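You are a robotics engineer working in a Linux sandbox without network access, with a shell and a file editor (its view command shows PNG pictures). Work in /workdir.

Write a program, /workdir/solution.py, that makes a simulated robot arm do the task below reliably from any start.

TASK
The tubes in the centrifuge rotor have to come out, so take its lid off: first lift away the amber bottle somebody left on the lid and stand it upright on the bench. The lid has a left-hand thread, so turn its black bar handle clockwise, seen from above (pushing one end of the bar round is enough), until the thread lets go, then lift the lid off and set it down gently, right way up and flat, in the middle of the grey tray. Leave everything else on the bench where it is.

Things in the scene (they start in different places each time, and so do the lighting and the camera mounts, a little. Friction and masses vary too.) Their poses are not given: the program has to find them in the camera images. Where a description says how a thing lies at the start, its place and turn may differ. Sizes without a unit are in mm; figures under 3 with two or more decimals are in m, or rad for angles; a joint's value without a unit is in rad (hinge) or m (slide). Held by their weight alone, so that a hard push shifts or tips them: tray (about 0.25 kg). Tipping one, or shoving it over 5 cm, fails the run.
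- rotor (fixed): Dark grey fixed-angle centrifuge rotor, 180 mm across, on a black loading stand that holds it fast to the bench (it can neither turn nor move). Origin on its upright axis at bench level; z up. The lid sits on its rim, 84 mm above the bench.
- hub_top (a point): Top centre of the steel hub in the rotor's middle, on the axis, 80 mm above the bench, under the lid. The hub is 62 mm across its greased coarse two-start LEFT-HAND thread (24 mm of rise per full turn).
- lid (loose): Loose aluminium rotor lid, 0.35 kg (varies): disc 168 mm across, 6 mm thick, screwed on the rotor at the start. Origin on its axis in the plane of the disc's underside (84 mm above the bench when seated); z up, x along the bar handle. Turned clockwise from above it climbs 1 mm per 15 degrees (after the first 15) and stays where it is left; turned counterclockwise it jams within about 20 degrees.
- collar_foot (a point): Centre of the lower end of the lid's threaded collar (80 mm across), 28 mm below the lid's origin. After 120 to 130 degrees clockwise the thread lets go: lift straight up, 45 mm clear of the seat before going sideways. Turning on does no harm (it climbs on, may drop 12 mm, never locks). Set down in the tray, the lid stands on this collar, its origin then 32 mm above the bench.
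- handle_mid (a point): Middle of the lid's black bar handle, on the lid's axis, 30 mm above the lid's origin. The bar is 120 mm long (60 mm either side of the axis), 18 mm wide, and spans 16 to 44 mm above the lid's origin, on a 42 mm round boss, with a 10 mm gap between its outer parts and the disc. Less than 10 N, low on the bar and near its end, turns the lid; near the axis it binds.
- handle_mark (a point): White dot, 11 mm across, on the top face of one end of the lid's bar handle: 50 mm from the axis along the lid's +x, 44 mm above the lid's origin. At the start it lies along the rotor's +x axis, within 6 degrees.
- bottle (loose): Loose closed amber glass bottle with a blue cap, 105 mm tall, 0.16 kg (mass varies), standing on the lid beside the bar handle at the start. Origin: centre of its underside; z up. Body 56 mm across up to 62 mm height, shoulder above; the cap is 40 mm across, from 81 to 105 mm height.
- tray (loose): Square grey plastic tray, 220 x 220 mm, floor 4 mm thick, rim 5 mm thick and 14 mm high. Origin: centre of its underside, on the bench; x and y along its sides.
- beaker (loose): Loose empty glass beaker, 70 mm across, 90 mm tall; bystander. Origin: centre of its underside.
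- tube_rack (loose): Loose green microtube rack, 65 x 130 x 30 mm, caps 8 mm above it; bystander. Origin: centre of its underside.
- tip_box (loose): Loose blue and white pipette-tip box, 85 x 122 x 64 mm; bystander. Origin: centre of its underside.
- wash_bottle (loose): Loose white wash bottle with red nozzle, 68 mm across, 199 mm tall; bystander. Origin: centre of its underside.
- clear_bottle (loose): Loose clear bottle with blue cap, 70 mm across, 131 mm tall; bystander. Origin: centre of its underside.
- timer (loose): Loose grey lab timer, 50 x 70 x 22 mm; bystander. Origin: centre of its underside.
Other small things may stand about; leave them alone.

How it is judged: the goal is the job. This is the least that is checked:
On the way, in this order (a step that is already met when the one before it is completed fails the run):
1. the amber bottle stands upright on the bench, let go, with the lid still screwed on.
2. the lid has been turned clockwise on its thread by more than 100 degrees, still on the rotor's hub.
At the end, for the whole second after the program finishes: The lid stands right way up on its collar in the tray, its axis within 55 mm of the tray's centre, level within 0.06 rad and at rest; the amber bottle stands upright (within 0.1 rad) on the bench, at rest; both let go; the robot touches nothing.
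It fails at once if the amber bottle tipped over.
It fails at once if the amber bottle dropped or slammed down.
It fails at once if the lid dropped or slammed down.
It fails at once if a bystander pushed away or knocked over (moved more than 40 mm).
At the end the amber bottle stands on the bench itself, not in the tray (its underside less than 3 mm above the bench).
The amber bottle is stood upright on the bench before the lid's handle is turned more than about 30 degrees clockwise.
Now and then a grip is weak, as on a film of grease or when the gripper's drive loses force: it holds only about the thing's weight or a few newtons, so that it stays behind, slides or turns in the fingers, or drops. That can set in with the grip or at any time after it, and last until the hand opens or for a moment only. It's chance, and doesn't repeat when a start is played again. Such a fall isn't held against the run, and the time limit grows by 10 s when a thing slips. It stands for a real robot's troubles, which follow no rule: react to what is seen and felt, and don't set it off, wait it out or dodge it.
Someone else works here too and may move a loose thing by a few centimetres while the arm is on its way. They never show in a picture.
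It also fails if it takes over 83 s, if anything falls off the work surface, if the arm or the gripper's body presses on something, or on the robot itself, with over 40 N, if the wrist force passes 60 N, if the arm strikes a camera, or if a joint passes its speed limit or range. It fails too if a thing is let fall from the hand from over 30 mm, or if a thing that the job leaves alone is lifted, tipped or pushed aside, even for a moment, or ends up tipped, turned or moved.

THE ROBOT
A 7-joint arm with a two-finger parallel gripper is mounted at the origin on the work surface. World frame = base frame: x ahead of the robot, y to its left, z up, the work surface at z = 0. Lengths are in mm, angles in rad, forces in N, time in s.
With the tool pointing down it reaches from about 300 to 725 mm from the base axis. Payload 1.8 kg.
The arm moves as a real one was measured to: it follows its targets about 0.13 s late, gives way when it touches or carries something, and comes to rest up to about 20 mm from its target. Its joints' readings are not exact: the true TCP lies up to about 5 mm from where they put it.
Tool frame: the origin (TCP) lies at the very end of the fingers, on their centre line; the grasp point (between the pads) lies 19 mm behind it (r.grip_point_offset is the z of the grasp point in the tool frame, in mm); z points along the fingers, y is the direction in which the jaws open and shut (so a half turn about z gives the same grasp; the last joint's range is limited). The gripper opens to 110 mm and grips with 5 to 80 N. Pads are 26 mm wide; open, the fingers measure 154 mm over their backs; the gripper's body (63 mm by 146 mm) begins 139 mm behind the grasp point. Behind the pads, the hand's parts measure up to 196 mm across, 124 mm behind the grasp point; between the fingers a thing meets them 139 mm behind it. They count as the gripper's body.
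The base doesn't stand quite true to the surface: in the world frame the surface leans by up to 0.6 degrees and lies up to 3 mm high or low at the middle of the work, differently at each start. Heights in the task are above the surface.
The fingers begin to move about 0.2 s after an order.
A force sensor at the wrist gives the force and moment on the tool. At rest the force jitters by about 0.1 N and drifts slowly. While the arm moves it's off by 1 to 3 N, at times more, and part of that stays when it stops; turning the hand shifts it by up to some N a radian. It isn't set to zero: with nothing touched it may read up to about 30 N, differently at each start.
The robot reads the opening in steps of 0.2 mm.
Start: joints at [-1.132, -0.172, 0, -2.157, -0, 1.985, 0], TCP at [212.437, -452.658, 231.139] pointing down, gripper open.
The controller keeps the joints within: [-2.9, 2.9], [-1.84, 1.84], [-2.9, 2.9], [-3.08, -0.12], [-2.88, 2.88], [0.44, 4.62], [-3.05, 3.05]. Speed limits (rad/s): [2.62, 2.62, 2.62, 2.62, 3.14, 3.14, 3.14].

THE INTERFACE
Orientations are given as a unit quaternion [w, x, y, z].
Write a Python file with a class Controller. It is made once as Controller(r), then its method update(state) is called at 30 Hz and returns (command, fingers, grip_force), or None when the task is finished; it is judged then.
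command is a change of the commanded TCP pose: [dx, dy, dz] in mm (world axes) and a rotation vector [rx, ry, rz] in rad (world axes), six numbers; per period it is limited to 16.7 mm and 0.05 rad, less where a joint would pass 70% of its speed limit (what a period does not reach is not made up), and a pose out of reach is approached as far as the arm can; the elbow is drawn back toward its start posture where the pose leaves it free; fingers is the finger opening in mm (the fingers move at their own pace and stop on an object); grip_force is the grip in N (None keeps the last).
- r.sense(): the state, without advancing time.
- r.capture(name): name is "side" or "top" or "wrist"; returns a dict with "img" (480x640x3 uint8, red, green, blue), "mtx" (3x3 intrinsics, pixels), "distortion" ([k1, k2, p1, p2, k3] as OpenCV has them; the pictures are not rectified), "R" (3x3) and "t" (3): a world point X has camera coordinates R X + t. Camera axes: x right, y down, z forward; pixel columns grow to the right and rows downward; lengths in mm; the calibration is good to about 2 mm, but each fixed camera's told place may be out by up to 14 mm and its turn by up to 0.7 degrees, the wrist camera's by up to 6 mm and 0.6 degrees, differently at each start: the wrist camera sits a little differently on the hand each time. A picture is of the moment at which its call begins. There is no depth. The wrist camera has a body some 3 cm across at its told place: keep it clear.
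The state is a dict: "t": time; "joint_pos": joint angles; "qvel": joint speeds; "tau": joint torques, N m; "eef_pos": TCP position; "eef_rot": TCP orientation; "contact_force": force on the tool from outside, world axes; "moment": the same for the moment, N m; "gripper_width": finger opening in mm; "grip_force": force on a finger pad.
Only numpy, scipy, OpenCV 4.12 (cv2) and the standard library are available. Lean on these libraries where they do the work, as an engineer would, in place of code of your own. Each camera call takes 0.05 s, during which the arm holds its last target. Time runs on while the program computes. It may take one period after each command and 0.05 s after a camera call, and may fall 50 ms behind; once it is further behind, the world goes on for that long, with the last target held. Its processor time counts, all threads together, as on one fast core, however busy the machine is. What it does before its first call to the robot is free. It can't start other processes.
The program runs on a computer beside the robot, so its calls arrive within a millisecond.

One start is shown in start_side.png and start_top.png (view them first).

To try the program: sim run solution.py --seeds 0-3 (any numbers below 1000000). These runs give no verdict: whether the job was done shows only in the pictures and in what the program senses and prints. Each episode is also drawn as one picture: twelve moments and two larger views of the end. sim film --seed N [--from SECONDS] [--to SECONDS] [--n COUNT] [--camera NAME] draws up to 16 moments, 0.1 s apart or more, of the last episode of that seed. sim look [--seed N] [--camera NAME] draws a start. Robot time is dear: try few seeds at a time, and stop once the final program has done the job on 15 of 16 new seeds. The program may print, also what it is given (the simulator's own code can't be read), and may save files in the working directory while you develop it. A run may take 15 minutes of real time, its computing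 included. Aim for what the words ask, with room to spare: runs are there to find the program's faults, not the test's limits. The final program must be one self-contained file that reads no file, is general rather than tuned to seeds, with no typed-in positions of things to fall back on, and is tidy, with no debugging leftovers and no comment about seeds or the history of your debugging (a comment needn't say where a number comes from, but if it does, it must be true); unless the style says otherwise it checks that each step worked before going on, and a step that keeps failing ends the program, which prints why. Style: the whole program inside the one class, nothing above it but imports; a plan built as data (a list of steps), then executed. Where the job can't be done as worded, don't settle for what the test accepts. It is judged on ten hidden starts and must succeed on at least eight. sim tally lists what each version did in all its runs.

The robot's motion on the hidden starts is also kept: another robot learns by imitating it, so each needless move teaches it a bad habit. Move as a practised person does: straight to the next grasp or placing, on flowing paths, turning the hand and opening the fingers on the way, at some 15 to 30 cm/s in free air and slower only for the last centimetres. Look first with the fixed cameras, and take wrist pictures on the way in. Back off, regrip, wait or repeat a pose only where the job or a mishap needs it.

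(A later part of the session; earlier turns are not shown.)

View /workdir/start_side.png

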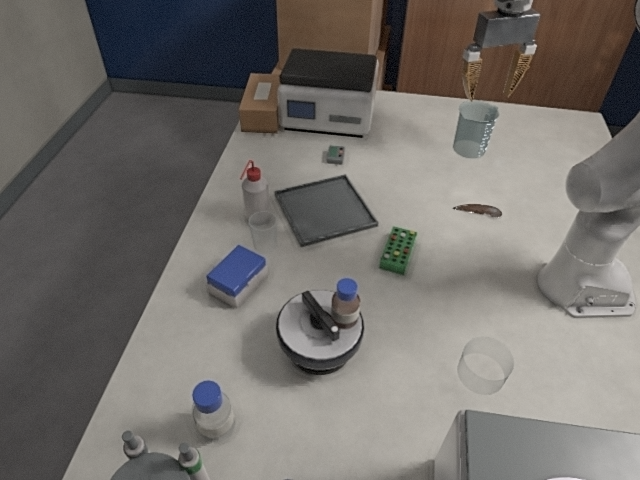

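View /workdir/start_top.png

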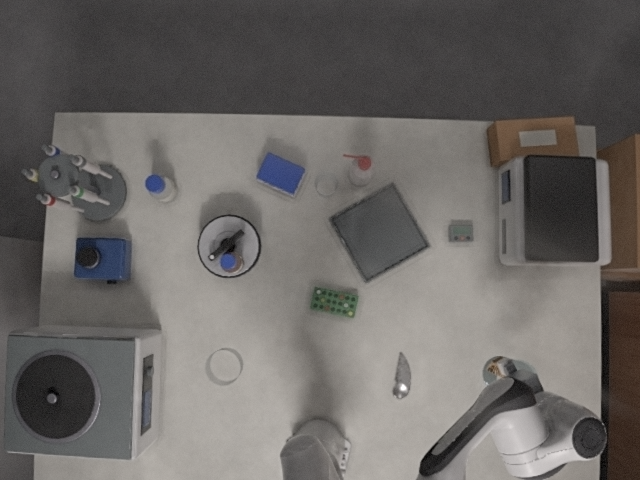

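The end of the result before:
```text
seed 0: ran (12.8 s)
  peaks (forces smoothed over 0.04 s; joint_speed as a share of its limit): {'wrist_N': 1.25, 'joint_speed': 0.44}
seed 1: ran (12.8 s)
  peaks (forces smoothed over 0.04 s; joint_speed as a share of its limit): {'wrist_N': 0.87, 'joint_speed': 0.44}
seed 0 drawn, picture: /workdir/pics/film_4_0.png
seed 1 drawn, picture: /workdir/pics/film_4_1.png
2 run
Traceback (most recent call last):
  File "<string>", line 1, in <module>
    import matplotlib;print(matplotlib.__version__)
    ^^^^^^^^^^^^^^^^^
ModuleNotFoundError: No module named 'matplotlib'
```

```bash
cd /workdir; cat > dev/an1.py <<'E'
import numpy as np,pickle,glob,cv2
from scipy.spatial.transform import Rotation as Rot
np.set_printoptions(precision=2,suppress=True,linewidth=200)
rows=[]
for f in sorted(glob.glob('data/p1_*')):
    log,pics=pickle.load(open(f,'rb'));print(f)
    for st,cmd,w in log[::8]:
        R=Rot.from_quat(st['eef_rot'],scalar_first=True)
        Rc=Rot.from_euler('z',cmd[3])*Rot.from_euler('x',np.pi)
        print(f"{st['t']:.2f}",cmd,st['eef_pos']-cmd[:3],np.degrees((R*Rc.inv()).as_rotvec()),st['contact_force']-log[0][0]['contact_force'],st['moment']-log[0][0]['moment'],w,st['gripper_width'])
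    w=[p for p in pics if p[0]=='wrist']
    for n,st,c in w:
        R=Rot.from_quat(st['eef_rot'],scalar_first=True)
        print(st['t'],R.inv().apply(-c['R'].T@c['t']-st['eef_pos']),np.degrees((R.inv()*Rot.from_matrix(c['R'].T)).as_rotvec()),st['gripper_width'])
    rows.append(np.hstack([w[i][2]['img'][...,::-1] for i in (1,2,5)]));rows.append(np.hstack([w[i][2]['img'][...,::-1] for i in (6,7)]+[pics[-1][2]['img'][...,::-1]]))
cv2.imwrite('a.png',np.vstack(rows))
E
python3 dev/an1.py
```

View /workdir/a.png

```text
data/p1_468_298.pkl
0.00 [ 212.43 -452.6   230.53   -1.13] [-0.   -0.01 -0.  ] [ 0.05  0.02 -0.  ] [0. 0. 0.] [0. 0. 0.] 110 110.58
0.42 [ 214.61 -446.18  231.13   -1.12] [-2.09 -6.36 -0.62] [ 0.05  0.03 -0.82] [-0.43 -0.14  0.04] [-0.01  0.02  0.  ] 110 110.192
0.68 [ 225.14 -415.25  233.99   -1.05] [ -6.26 -30.35  -6.37] [ 0.32  0.29 -3.52] [-1.31 -0.69 -0.01] [-0.11  0.03 -0.  ] 110 109.998
0.95 [ 246.92 -351.25  239.91   -0.9 ] [-10.04 -58.8  -11.42] [ 0.42  0.92 -6.25] [-0.93 -2.08 -1.01] [-0.18 -0.02 -0.01] 110 109.998
1.22 [ 279.28 -256.12  248.7    -0.69] [-12.58 -76.45  -9.17] [ 0.42  1.28 -8.72] [ 0.49 -0.53 -0.98] [-0.2  -0.04 -0.04] 110 109.998
1.48 [ 319.03 -139.32  259.51   -0.42] [-13.89 -82.35  -7.43] [  0.21   1.26 -10.44] [-0.05 -0.08  0.71] [-0.17 -0.07 -0.06] 110 109.998
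1.75 [361.4  -14.79 271.02  -0.14] [-17.24 -80.88  -7.99] [ -0.57   0.58 -10.67] [-0.3   0.9   0.19] [-0.09 -0.12 -0.09] 110 109.998
2.02 [401.14 102.01 281.83   0.12] [-27.67 -77.66 -10.89] [-1.55 -0.71 -9.18] [-0.86 -0.24 -0.15] [-0.02 -0.02 -0.12] 110 109.998
2.28 [433.51 197.14 290.63   0.34] [-32.27 -63.98  -5.21] [-1.27 -1.52 -7.33] [-0.29  1.17  0.78] [-0.01 -0.03 -0.14] 110 109.998
2.55 [455.29 261.14 296.54   0.48] [-25.31 -42.85  -4.51] [-0.25 -0.87 -4.71] [-1.13 -0.03 -0.05] [-0.08 -0.1  -0.18] 110 109.998
2.82 [465.81 292.07 299.41   0.55] [-11.3  -19.75  -5.65] [ 0.53 -0.53 -1.89] [-0.44 -0.05 -0.11] [-0.14 -0.17 -0.2 ] 110 109.998
3.08 [468.   298.49 300.     0.57] [-3.54 -0.9  -6.08] [ 1.01 -0.11  0.2 ] [-0.51  0.13 -0.  ] [-0.17 -0.18 -0.21] 110 109.998
3.35 [468.   298.5  300.     0.57] [-1.74  1.1  -4.42] [1.08 0.04 0.55] [-1.11 -1.05  0.2 ] [-0.27 -0.18 -0.22] 110 109.998
3.62 [468.   298.5  300.     0.57] [-1.91  0.83 -3.75] [1.09 0.04 0.61] [-1.35 -0.79 -0.2 ] [-0.26 -0.17 -0.22] 110 109.998
3.93 [468.   298.5  299.8    0.57] [-2.14  0.88 -3.07] [1.12 0.04 0.69] [-1.32 -0.85 -0.49] [-0.26 -0.17 -0.22] 80 109.998
4.20 [468.   298.5  284.26   0.57] [-2.32  0.96 11.48] [1.11 0.16 0.71] [-1.13 -1.    0.53] [-0.26 -0.18 -0.21] 80 87.882
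4.52 [468.   298.5  248.81   0.57] [-2.64  1.23 26.83] [0.91 0.89 0.69] [-1.01 -0.75  0.26] [-0.24 -0.22 -0.22] 80 79.928
4.83 [468.   298.5  226.44   0.57] [-3.2   1.37  9.89] [0.77 1.31 0.68] [-1.02 -0.91 -0.65] [-0.23 -0.24 -0.22] 80 79.928
5.15 [468.   298.5  225.     0.57] [-4.17  0.9  -1.17] [0.72 1.37 0.68] [-1.39 -0.85 -0.23] [-0.23 -0.23 -0.22] 80 79.928
5.42 [468.   298.5  225.     0.57] [-3.84  1.09 -1.09] [0.74 1.32 0.68] [-1.1  -0.79 -0.09] [-0.24 -0.24 -0.22] 80 79.928
5.73 [468.35 298.5  225.     0.57] [-4.2   1.12 -1.1 ] [0.74 1.31 0.68] [-1.07 -0.91  0.39] [-0.23 -0.24 -0.22] 50 79.928
6.00 [471.76 298.5  225.     0.57] [-6.98  0.59 -1.06] [0.73 1.26 0.64] [-0.77 -0.68  0.25] [-0.23 -0.23 -0.22] 50 51.022
6.27 [476.37 298.5  225.     0.57] [-9.53 -1.26 -0.92] [0.7  1.09 0.47] [-1.33 -1.13 -0.13] [-0.23 -0.23 -0.22] 50 50.052
6.53 [478.   298.5  225.     0.57] [-9.21 -2.64 -1.72] [0.68 1.02 0.31] [-1.28 -1.01  0.14] [-0.24 -0.22 -0.22] 50 50.052
6.80 [478.   299.37 225.     0.57] [-8.48 -3.18 -2.11] [0.68 1.04 0.3 ] [-1.21 -0.7   0.1 ] [-0.23 -0.22 -0.22] 50 50.052
7.07 [478.   303.5  225.     0.57] [-8.51 -5.37 -1.86] [0.72 1.   0.47] [-1.3  -0.97  0.08] [-0.24 -0.22 -0.22] 50 50.052
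7.33 [478.   307.63 225.     0.57] [-8.56 -4.7  -1.85] [0.79 0.97 0.65] [-1.06 -0.96 -0.21] [-0.24 -0.22 -0.22] 50 50.052
7.60 [478.   308.5  225.     0.57] [-8.23 -1.98 -2.19] [0.82 0.97 0.68] [-1.05 -0.77 -0.15] [-0.22 -0.23 -0.22] 18 50.052
7.92 [478.   308.5  225.     0.55] [-7.64 -1.94 -2.23] [0.83 0.95 1.47] [-1.06 -0.3   0.03] [-0.24 -0.23 -0.22] 18 35.696
8.18 [478.   308.5  225.     0.47] [-7.56 -2.01 -2.21] [0.84 0.92 4.  ] [-1.11 -0.71 -0.  ] [-0.24 -0.21 -0.22] 18 18.041999999999998
8.45 [478.   308.5  225.     0.29] [-7.65 -1.87 -2.23] [0.85 0.89 7.41] [-1.54 -0.71  0.29] [-0.23 -0.19 -0.2 ] 18 18.041999999999998
8.72 [478.   308.5  225.     0.03] [-7.74 -1.76 -2.25] [ 0.86  0.86 10.73] [-0.88 -0.78  0.67] [-0.22 -0.15 -0.18] 18 18.041999999999998
8.98 [478.   308.5  225.    -0.31] [-7.82 -1.63 -2.27] [ 0.86  0.84 13.24] [-1.2  -0.71  0.66] [-0.19 -0.1  -0.14] 18 18.041999999999998
9.25 [478.   308.5  225.    -0.68] [-7.89 -1.54 -2.28] [ 0.86  0.82 14.47] [-0.63 -0.21  0.15] [-0.14 -0.07 -0.1 ] 18 18.041999999999998
9.52 [478.   308.5  225.    -1.04] [-7.91 -1.51 -2.29] [ 0.84  0.82 14.21] [-0.8   0.08 -0.34] [-0.07 -0.04 -0.05] 18 18.041999999999998
9.78 [478.   308.5  225.    -1.36] [-7.88 -1.56 -2.32] [ 0.82  0.83 12.49] [-0.11  0.04 -0.13] [-0.01 -0.06 -0.02] 18 18.041999999999998
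10.05 [478.   308.5  225.    -1.61] [-7.8  -1.68 -2.34] [0.78 0.84 9.62] [ 0.09  0.55 -0.34] [ 0.06 -0.08  0.02] 18 18.041999999999998
10.32 [478.   308.5  225.    -1.76] [-7.68 -1.88 -2.34] [0.75 0.86 6.17] [ 0.26 -0.66 -0.11] [ 0.08 -0.1   0.02] 18 18.041999999999998
10.58 [478.   308.5  225.    -1.82] [-7.53 -2.1  -2.35] [0.72 0.88 2.96] [ 0.43 -0.38  0.1 ] [ 0.1  -0.11  0.02] 18 18.041999999999998
10.85 [478.   308.5  225.    -1.83] [-7.39 -2.32 -2.35] [0.7  0.89 1.06] [ 0.33 -0.33 -0.1 ] [ 0.11 -0.12  0.03] 18 18.041999999999998
11.12 [478.   308.5  225.    -1.83] [-7.3  -2.46 -2.35] [0.7  0.89 0.75] [ 0.24 -0.36 -0.13] [ 0.11 -0.12  0.02] 18 18.041999999999998
0.1 [  77.94   -1.34 -222.17] [-10.66 -10.62  89.48] 110.58
3.85 [  77.94   -1.35 -222.17] [-10.66 -10.62  89.48] 109.998
4.2 [  77.94   -1.34 -222.17] [-10.66 -10.62  89.48] 87.882
4.5833 [  77.94   -1.35 -222.17] [-10.66 -10.62  89.48] 79.928
4.9667 [  77.94   -1.34 -222.17] [-10.66 -10.62  89.48] 79.928
5.55 [  77.94   -1.34 -222.17] [-10.66 -10.62  89.48] 79.928
7.6 [  77.94   -1.34 -222.17] [-10.66 -10.62  89.48] 50.052
11.35 [  77.94   -1.34 -222.17] [-10.66 -10.62  89.48] 18.041999999999998
data/p1_588_-280.pkl
0.00 [ 212.43 -452.61  230.53   -1.13] [-0.01 -0.   -0.  ] [0.05 0.02 0.  ] [0. 0. 0.] [0. 0. 0.] 110 110.58
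0.42 [ 215.64 -451.14  231.13   -1.13] [-3.18 -1.46 -0.59] [ 0.05  0.03 -0.33] [ 0.12  0.22 -0.08] [-0.01  0.02  0.  ] 110 110.192
0.68 [ 231.11 -444.05  233.99   -1.1 ] [-13.51  -6.1   -3.46] [ 0.02  0.1  -1.28] [-0.28  0.21 -0.46] [-0.02  0.06 -0.01] 110 109.998
0.95 [ 263.11 -429.38  239.91   -1.04] [-25.21 -10.72  -9.06] [-0.13  0.28 -2.  ] [-0.34 -0.1  -0.31] [-0.    0.07 -0.02] 110 109.998
1.22 [ 310.68 -407.59  248.7    -0.95] [-35.84 -15.81 -10.82] [-0.79  0.28 -2.41] [-0.47 -0.05 -0.34] [ 0.01  0.06 -0.03] 110 109.998
1.48 [ 369.08 -380.82  259.51   -0.85] [-43.95 -17.43  -9.37] [-1.3   0.25 -2.96] [0.32 0.45 0.44] [ 0.05  0.06 -0.06] 110 109.998
1.75 [ 431.35 -352.29  271.02   -0.73] [-45.59 -16.98  -9.81] [-1.32 -0.03 -3.2 ] [-0.39  0.56 -0.45] [ 0.06  0.06 -0.07] 110 109.998
2.02 [ 489.75 -325.52  281.83   -0.62] [-40.78 -12.41  -9.75] [-0.68 -0.6  -3.  ] [-0.02  0.37 -0.36] [ 0.04  0.08 -0.09] 110 109.998
2.28 [ 537.32 -303.73  290.62   -0.54] [-31.73  -5.12  -8.62] [ 0.3  -1.08 -2.36] [1.44 0.85 0.85] [ 0.02  0.08 -0.12] 110 109.998
2.55 [ 569.32 -289.06  296.54   -0.48] [-21.66  -1.02  -7.44] [ 0.55 -0.96 -1.42] [ 0.49  0.8  -0.39] [-0.    0.08 -0.13] 110 109.998
2.82 [ 584.79 -281.97  299.41   -0.45] [-9.73  3.44 -6.19] [ 0.75 -0.86 -0.52] [0.16 0.24 0.71] [-0.01  0.08 -0.13] 110 109.998
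3.08 [ 587.99 -280.5   300.     -0.45] [-0.65  6.2  -4.9 ] [ 0.93 -0.85  0.01] [ 0.54  0.39 -0.14] [-0.03  0.09 -0.13] 110 109.998
3.35 [ 588.   -280.5   300.     -0.45] [ 0.51  4.18 -4.23] [ 0.7  -0.72 -0.1 ] [-0.13  0.03  0.04] [-0.04  0.14 -0.13] 110 109.998
3.62 [ 588.   -280.5   300.     -0.45] [ 0.09  2.7  -4.14] [ 0.41 -0.59 -0.22] [ 0.48  0.65 -0.32] [-0.03  0.12 -0.14] 110 109.998
3.93 [ 588.   -280.5   299.8    -0.45] [-0.26  1.5  -4.17] [ 0.12 -0.44 -0.31] [-0.03  0.69 -0.13] [-0.01  0.12 -0.13] 80 109.998
4.20 [ 588.   -280.5   284.26   -0.45] [-0.69  0.7  10.25] [-0.03 -0.26 -0.37] [0.08 0.37 0.31] [-0.01  0.12 -0.14] 80 87.882
4.52 [ 588.   -280.5   248.81   -0.45] [-0.05 -0.23 25.52] [ 0.08  0.29 -0.4 ] [0.89 0.61 1.15] [-0.02  0.08 -0.14] 80 79.928
4.83 [ 588.   -280.5   226.44   -0.45] [-0.05 -0.62  8.28] [ 0.13  0.68 -0.38] [ 0.36  0.45 -0.13] [-0.02  0.06 -0.13] 80 79.928
5.15 [ 588.   -280.5   225.     -0.45] [-1.47 -0.84 -2.78] [ 0.01  0.84 -0.41] [0.29 0.47 0.22] [-0.01  0.07 -0.13] 80 79.928
5.42 [ 588.   -280.5   225.     -0.45] [-1.4  -1.6  -2.84] [-0.15  0.86 -0.44] [0.4  0.53 0.15] [-0.01  0.06 -0.13] 80 79.928
5.73 [ 588.35 -280.5   225.     -0.45] [-1.96 -2.17 -2.98] [-0.3   0.93 -0.46] [0.2  0.58 0.18] [ 0.    0.05 -0.13] 50 79.928
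6.00 [ 591.76 -280.5   225.     -0.45] [-5.36 -2.34 -3.06] [-0.42  0.98 -0.46] [-0.26  0.16  0.27] [-0.    0.05 -0.13] 50 51.022
6.27 [ 596.37 -280.5   225.     -0.45] [-9.26 -1.27 -3.1 ] [-0.54  1.01 -0.33] [-0.01  0.55  0.15] [ 0.02  0.06 -0.13] 50 50.052
6.53 [ 598.   -280.5   225.     -0.45] [-9.58 -0.59 -2.55] [-0.67  0.97 -0.21] [ 0.16  0.58 -0.11] [ 0.03  0.06 -0.13] 50 50.052
6.80 [ 598.   -279.63  225.     -0.45] [-8.61 -1.81 -2.6 ] [-0.72  0.94 -0.24] [ 0.2   0.53 -0.29] [ 0.01  0.05 -0.13] 50 50.052
7.07 [ 598.   -275.5   225.     -0.45] [-7.93 -4.48 -2.73] [-0.69  0.94 -0.17] [ 0.4   0.23 -0.12] [ 0.01  0.06 -0.13] 50 50.052
7.33 [ 598.   -271.37  225.     -0.45] [-6.03 -4.53 -2.77] [-0.65  0.92  0.16] [0.03 0.35 0.02] [ 0.02  0.05 -0.14] 50 50.052
7.60 [ 598.   -270.5   225.     -0.45] [-4.83 -2.76 -2.81] [-0.64  0.92  0.36] [0.28 0.52 0.03] [ 0.03  0.06 -0.13] 18 50.052
7.92 [ 598.   -270.5   225.     -0.46] [-4.94 -2.95 -2.86] [-0.61  0.92  1.26] [0.03 0.26 0.01] [ 0.02  0.06 -0.13] 18 35.696
8.18 [ 598.   -270.5   225.     -0.55] [-5.22 -3.46 -2.94] [-0.5   0.91  4.47] [ 0.54  0.34 -0.12] [ 0.01  0.06 -0.13] 18 18.041999999999998
8.45 [ 598.   -270.5   225.     -0.72] [-5.19 -3.29 -3.05] [-0.47  0.94  7.96] [ 0.7   0.43 -0.28] [ 0.02  0.04 -0.11] 18 18.041999999999998
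8.72 [ 598.   -270.5   225.     -0.99] [-5.12 -3.03 -3.13] [-0.45  0.97 11.29] [-0.01  0.14 -0.39] [ 0.03  0.02 -0.07] 18 18.041999999999998
8.98 [ 598.   -270.5   225.     -1.32] [-5.09 -2.92 -3.12] [-0.44  0.99 13.8 ] [-0.1  -0.14 -0.1 ] [ 0.03 -0.03 -0.01] 18 18.041999999999998
9.25 [ 598.   -270.5   225.     -1.69] [-5.01 -2.78 -2.94] [-0.44  0.98 15.02] [0.47 0.19 0.35] [ 0.02 -0.08  0.06] 18 18.041999999999998
9.52 [ 598.   -270.5   225.     -2.06] [-4.88 -2.66 -2.61] [-0.45  0.95 14.75] [-0.73  0.02  0.06] [-0.01 -0.12  0.14] 18 18.041999999999998
9.78 [ 598.   -270.5   225.     -2.38] [-4.75 -2.58 -2.22] [-0.47  0.9  13.03] [-0.47 -0.54  0.59] [-0.05 -0.15  0.18] 18 18.041999999999998
10.05 [ 598.   -270.5   225.     -2.62] [-4.66 -2.56 -1.89] [-0.49  0.85 10.15] [0.13 0.41 0.75] [-0.09 -0.16  0.21] 18 18.041999999999998
10.32 [ 598.   -270.5   225.     -2.77] [-4.64 -2.61 -1.75] [-0.51  0.82  6.7 ] [-0.24 -0.37  0.06] [-0.12 -0.15  0.21] 18 18.041999999999998
10.58 [ 598.   -270.5   225.     -2.84] [-4.65 -2.64 -1.75] [-0.53  0.8   3.47] [-0.65  0.31 -0.1 ] [-0.14 -0.15  0.22] 18 18.041999999999998
10.85 [ 598.   -270.5   225.     -2.85] [-4.65 -2.64 -1.75] [-0.54  0.79  1.53] [-0.95  0.43  0.16] [-0.15 -0.15  0.21] 18 18.041999999999998
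11.12 [ 598.   -270.5   225.     -2.85] [-4.64 -2.63 -1.75] [-0.54  0.79  1.16] [-0.72  0.15  0.05] [-0.16 -0.15  0.21] 18 18.041999999999998
0.1 [  77.94   -1.34 -222.17] [-10.66 -10.62  89.48] 110.58
3.85 [  77.94   -1.34 -222.17] [-10.66 -10.62  89.48] 109.998
4.2 [  77.94   -1.34 -222.17] [-10.66 -10.62  89.48] 87.882
4.5833 [  77.94   -1.34 -222.17] [-10.66 -10.62  89.48] 79.928
4.9667 [  77.93   -1.34 -222.17] [-10.66 -10.62  89.48] 79.928
5.55 [  77.94   -1.34 -222.17] [-10.66 -10.62  89.48] 79.928
7.6 [  77.94   -1.34 -222.17] [-10.66 -10.62  89.48] 50.052
11.35 [  77.94   -1.34 -222.17] [-10.66 -10.62  89.48] 18.041999999999998
```

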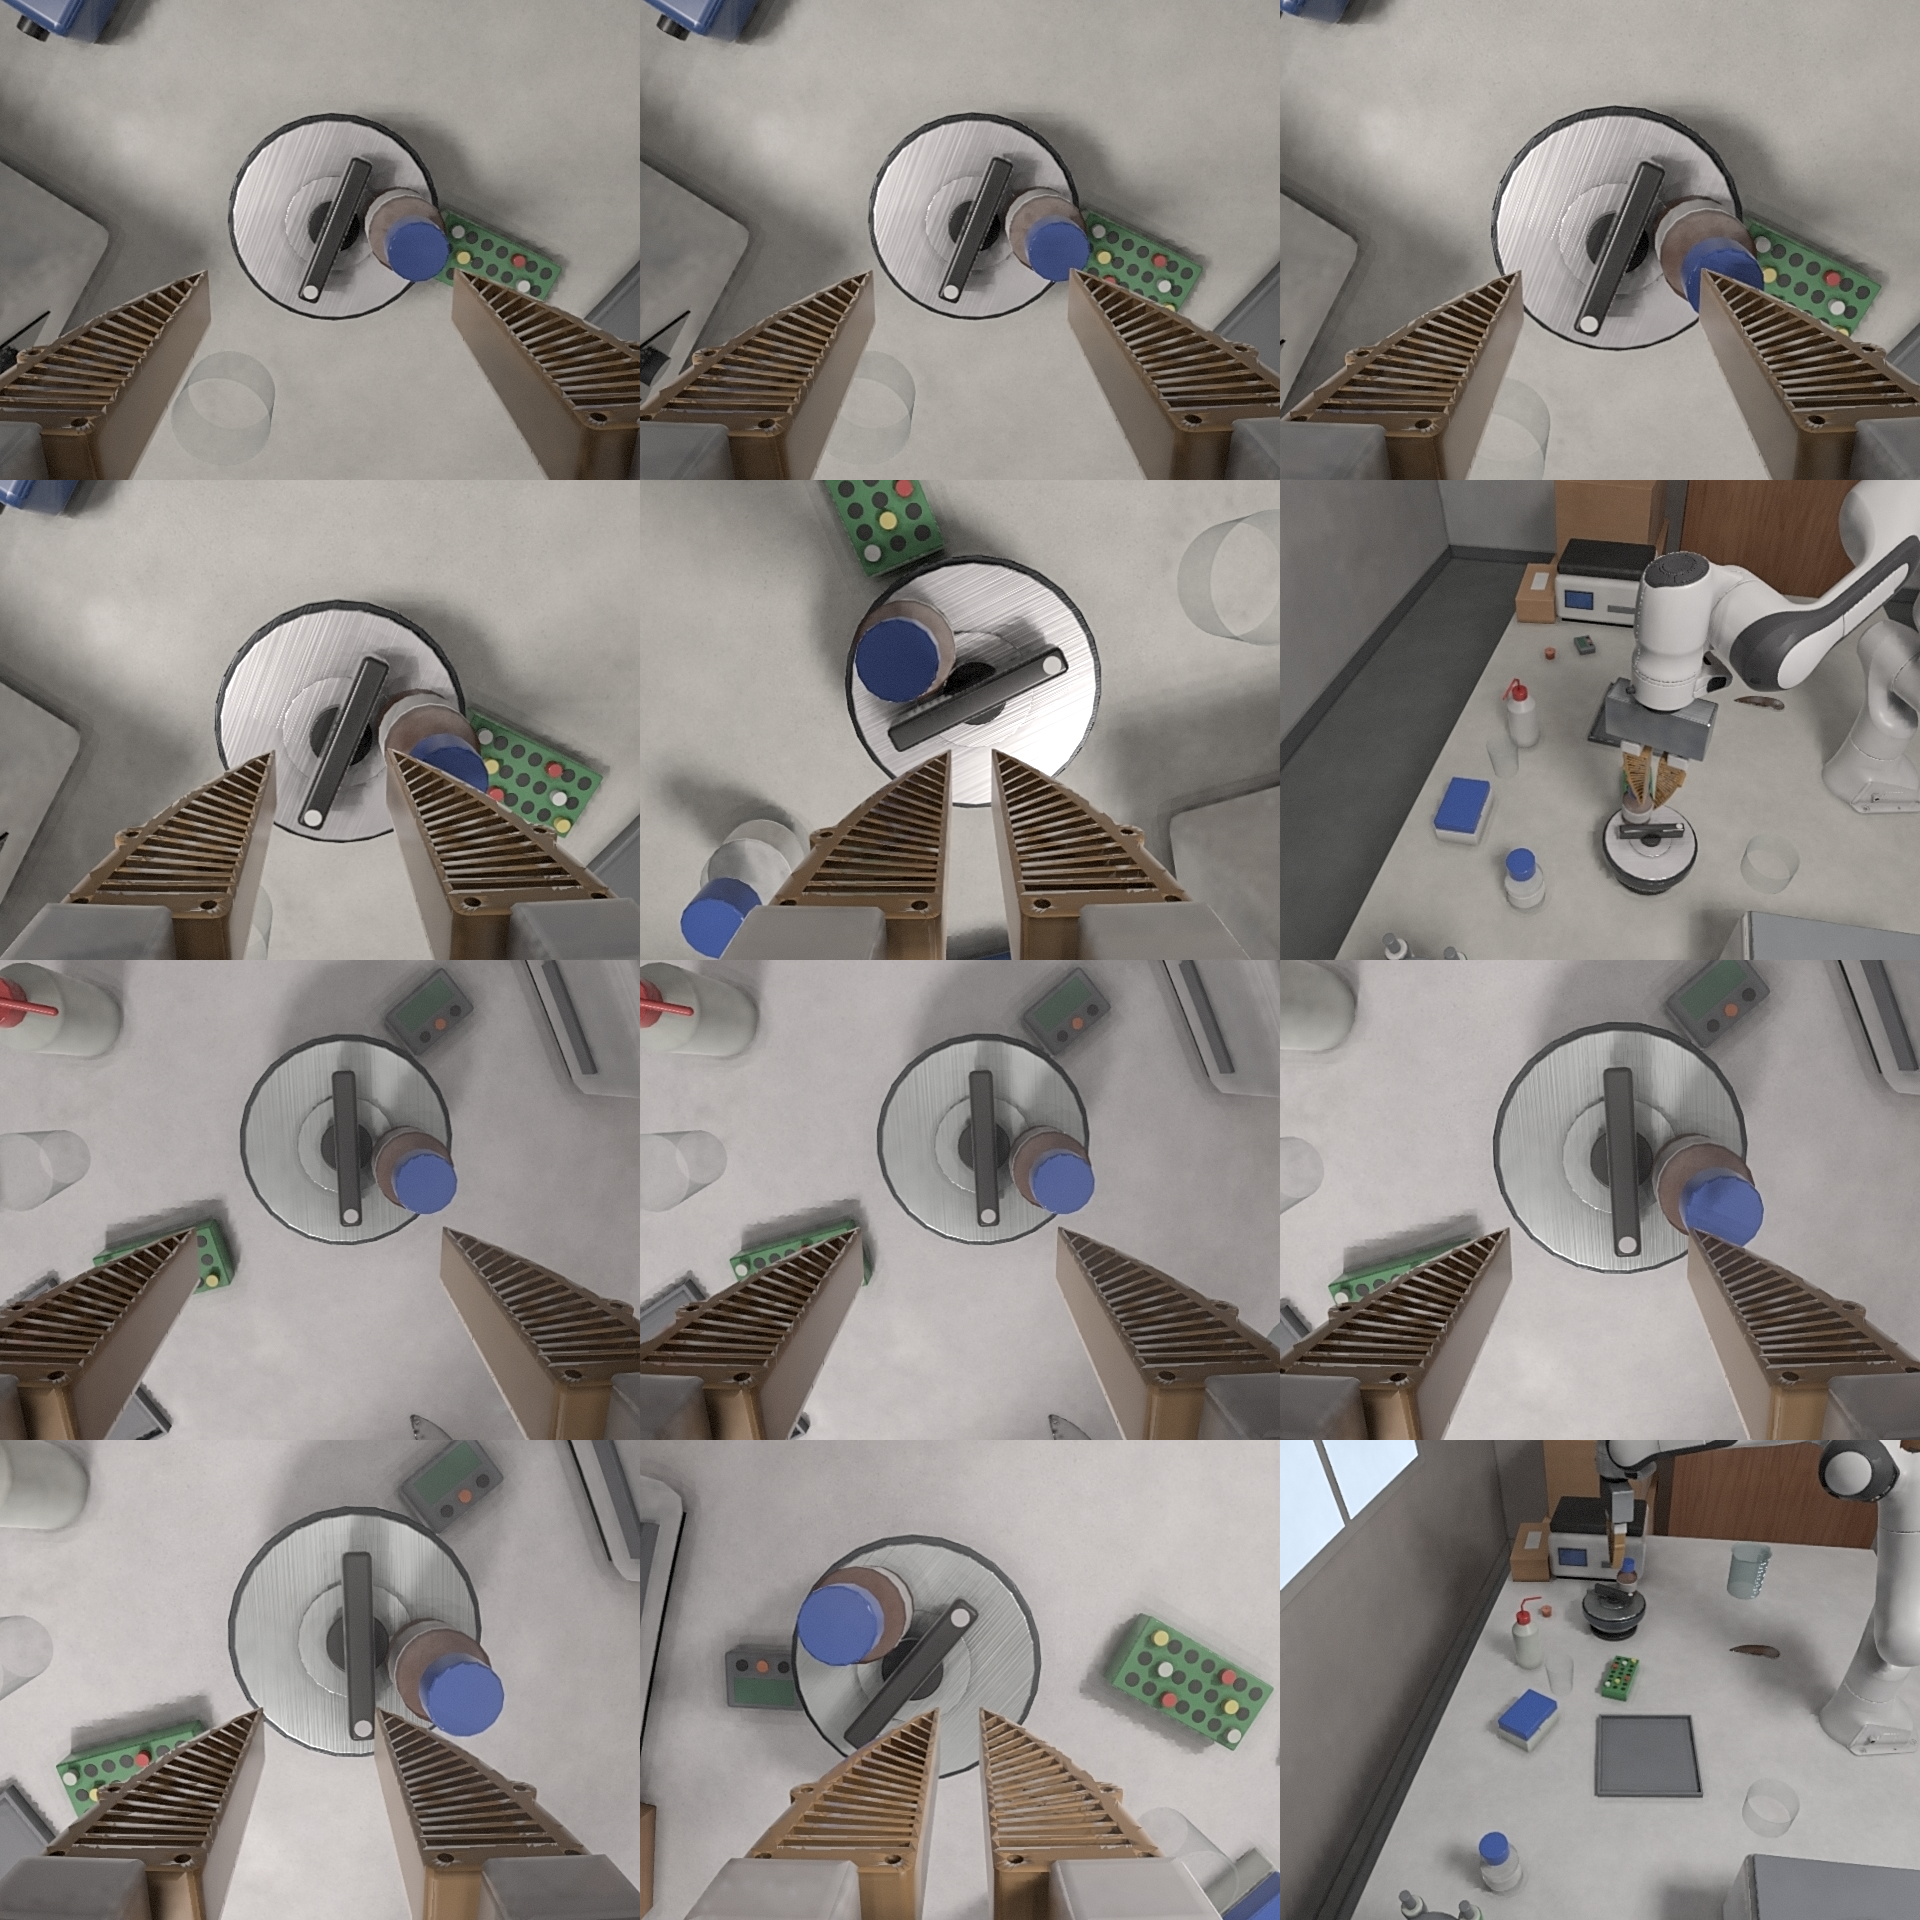

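```bash
cd /workdir; for s in $(seq 0 63); do p=$(sim look --seed $s --camera wrist | awk '{print $2}'); mv $p data/look/wrist_$s.png; done; python3 -c "
import cv2,numpy as np
ims=[cv2.imread(f'data/look/wrist_{s}.png') for s in range(32)]
c=[cv2.resize(np.hstack([i[245:345,155:235],i[245:345,420:500]]),None,fx=2.4,fy=2.4,interpolation=cv2.INTER_CUBIC) for i in ims[:30]]
cv2.imwrite('a.png',np.vstack([np.hstack(c[i:i+5]) for i in range(0,30,5)]))
"
```

View /workdir/a.png

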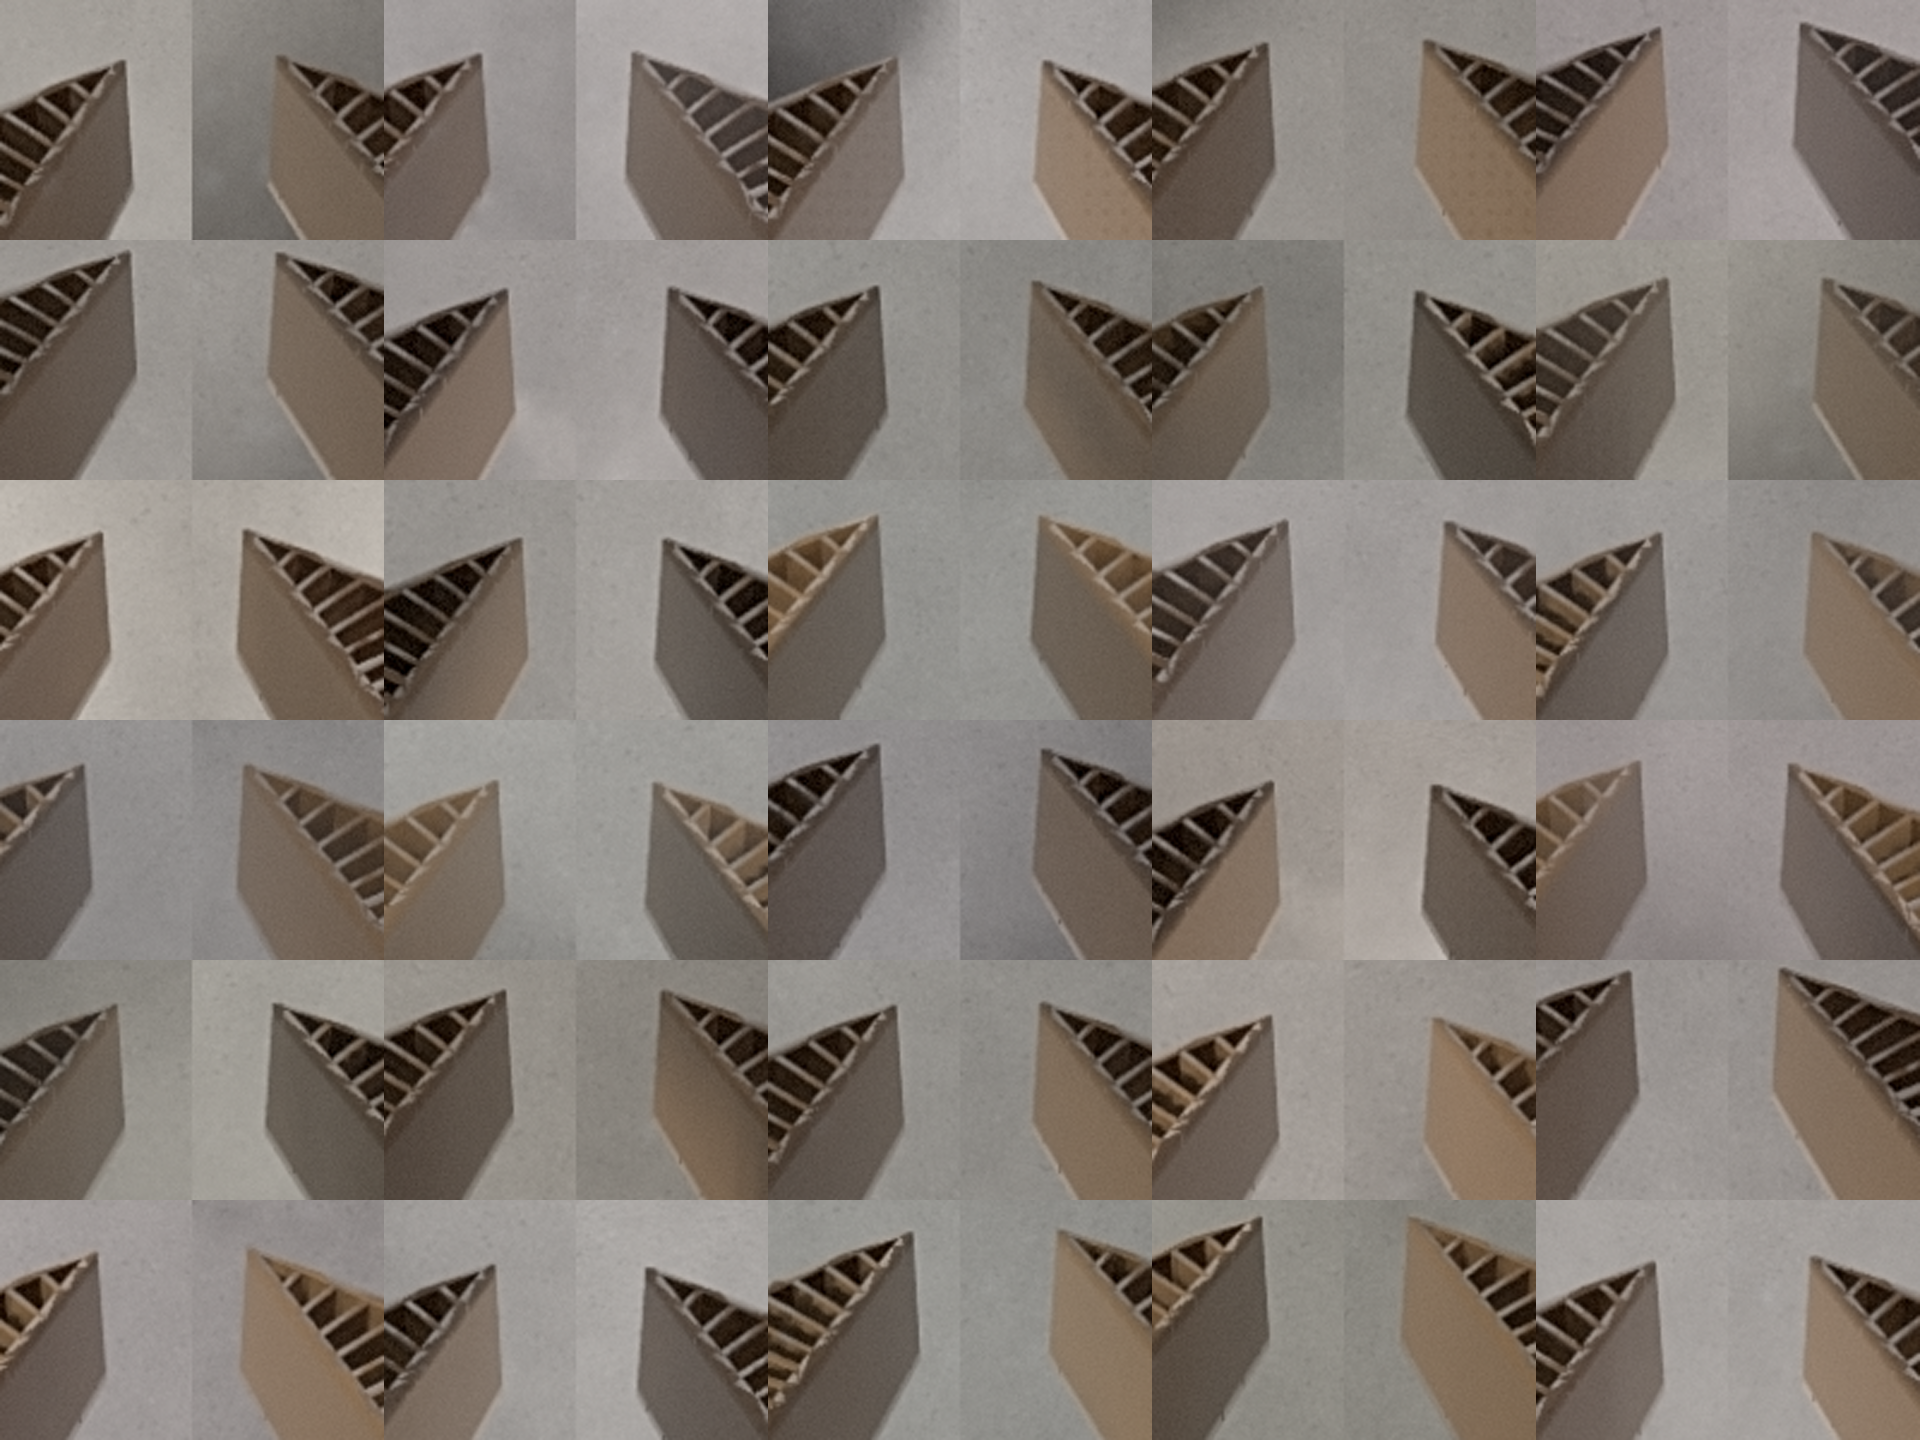

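```bash
cd /workdir; cat > dev/tips.py <<'E'
import numpy as np,cv2,pickle,glob
from scipy.spatial.transform import Rotation as Rot
d=pickle.load(open(sorted(glob.glob('data/start*'))[1],'rb'));cam=d['wrist'];st=d['state']
def tip(img,guess,side):
    b=np.log(cv2.GaussianBlur(img[...,2].astype(np.float32),(0,0),0.8)+10)
    p=cv2.getRectSubPix(b,(161,241),tuple(map(float,guess)))
    p=cv2.resize(p[:,::side],None,fx=2,fy=2,interpolation=cv2.INTER_CUBIC)
    gx,gy=cv2.Sobel(p,-1,1,0)/4,cv2.Sobel(p,-1,0,1)/4
    pts=np.array([(-30,12.5),(0,0),(3,52),(-17,87)])
    sc=0
    for a,c in zip(pts[:-1],pts[1:]):
        t=(c-a)/np.linalg.norm(c-a)
        e=np.tanh((gx*t[1]-gy*t[0])/0.15)
        for q in np.linspace(a,c,12)[1:-1]:
            x,y=np.round(2*q+(161,241)).astype(int)
            sc=sc+e[y-44:y+45,x-44:x+45]
    _,m,_,l=cv2.minMaxLoc(sc)
    return guess+(np.array(l)-44)/2*(side,1),m/30
res=[];c=[]
for s in range(64):
    im=cv2.imread(f'data/look/wrist_{s}.png')
    (a,m1),(b,m2)=tip(im[...,::-1],np.array([201,262]),1),tip(im[...,::-1],np.array([452,262]),-1)
    res.append([*a,*b,m1,m2])
    c.append(cv2.resize(np.hstack([cv2.getRectSubPix(im,(21,21),tuple(map(float,q))) for q in (a,b)]),None,fx=5,fy=5,interpolation=cv2.INTER_NEAREST))
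    for x in(52,157):cv2.circle(c[-1],(x,52),2,(0,0,255),-1)
cv2.imwrite('a.png',np.vstack([np.hstack(c[i:i+8]) for i in range(0,64,8)]))
res=np.array(res);np.set_printoptions(precision=2,suppress=True)
print(res.mean(0),res.std(0),res.min(0),res.max(0));print('sep',(res[:,2]-res[:,0]).mean(),(res[:,2]-res[:,0]).std(),(res[:,3]-res[:,1]).std())
n=cv2.undistortPoints(res[:,:4].mean(0).reshape(2,1,2),cam['mtx'],np.array(cam['distortion']))[:,0]
R=Rot.from_quat(st['eef_rot'],scalar_first=True)
C=R.inv().apply(-cam['R'].T@cam['t']-st['eef_pos']);D=R.inv().apply(np.c_[n,[1,1]]@cam['R'])
for z in(0,-2,-4):print(C+D*((z-C[2])/D[:,2:]))
E
python3 dev/tips.py
```

View /workdir/a.png

```text
[203.23 258.91 451.4  258.95   0.81   0.77] [5.17 6.68 5.42 6.76 0.06 0.09] [189.5  244.5  441.   245.     0.65   0.54] [214.5 270.  464.5 272.    0.9   0.9]
sep 248.171875 2.7160097541015937 1.1901440547655355
[[ 13.08 -56.31   0.  ]
 [ 13.18  55.24   0.  ]]
[[ 13.67 -55.82  -2.  ]
 [ 13.76  54.73  -2.  ]]
[[ 14.25 -55.32  -4.  ]
 [ 14.34  54.22  -4.  ]]
```

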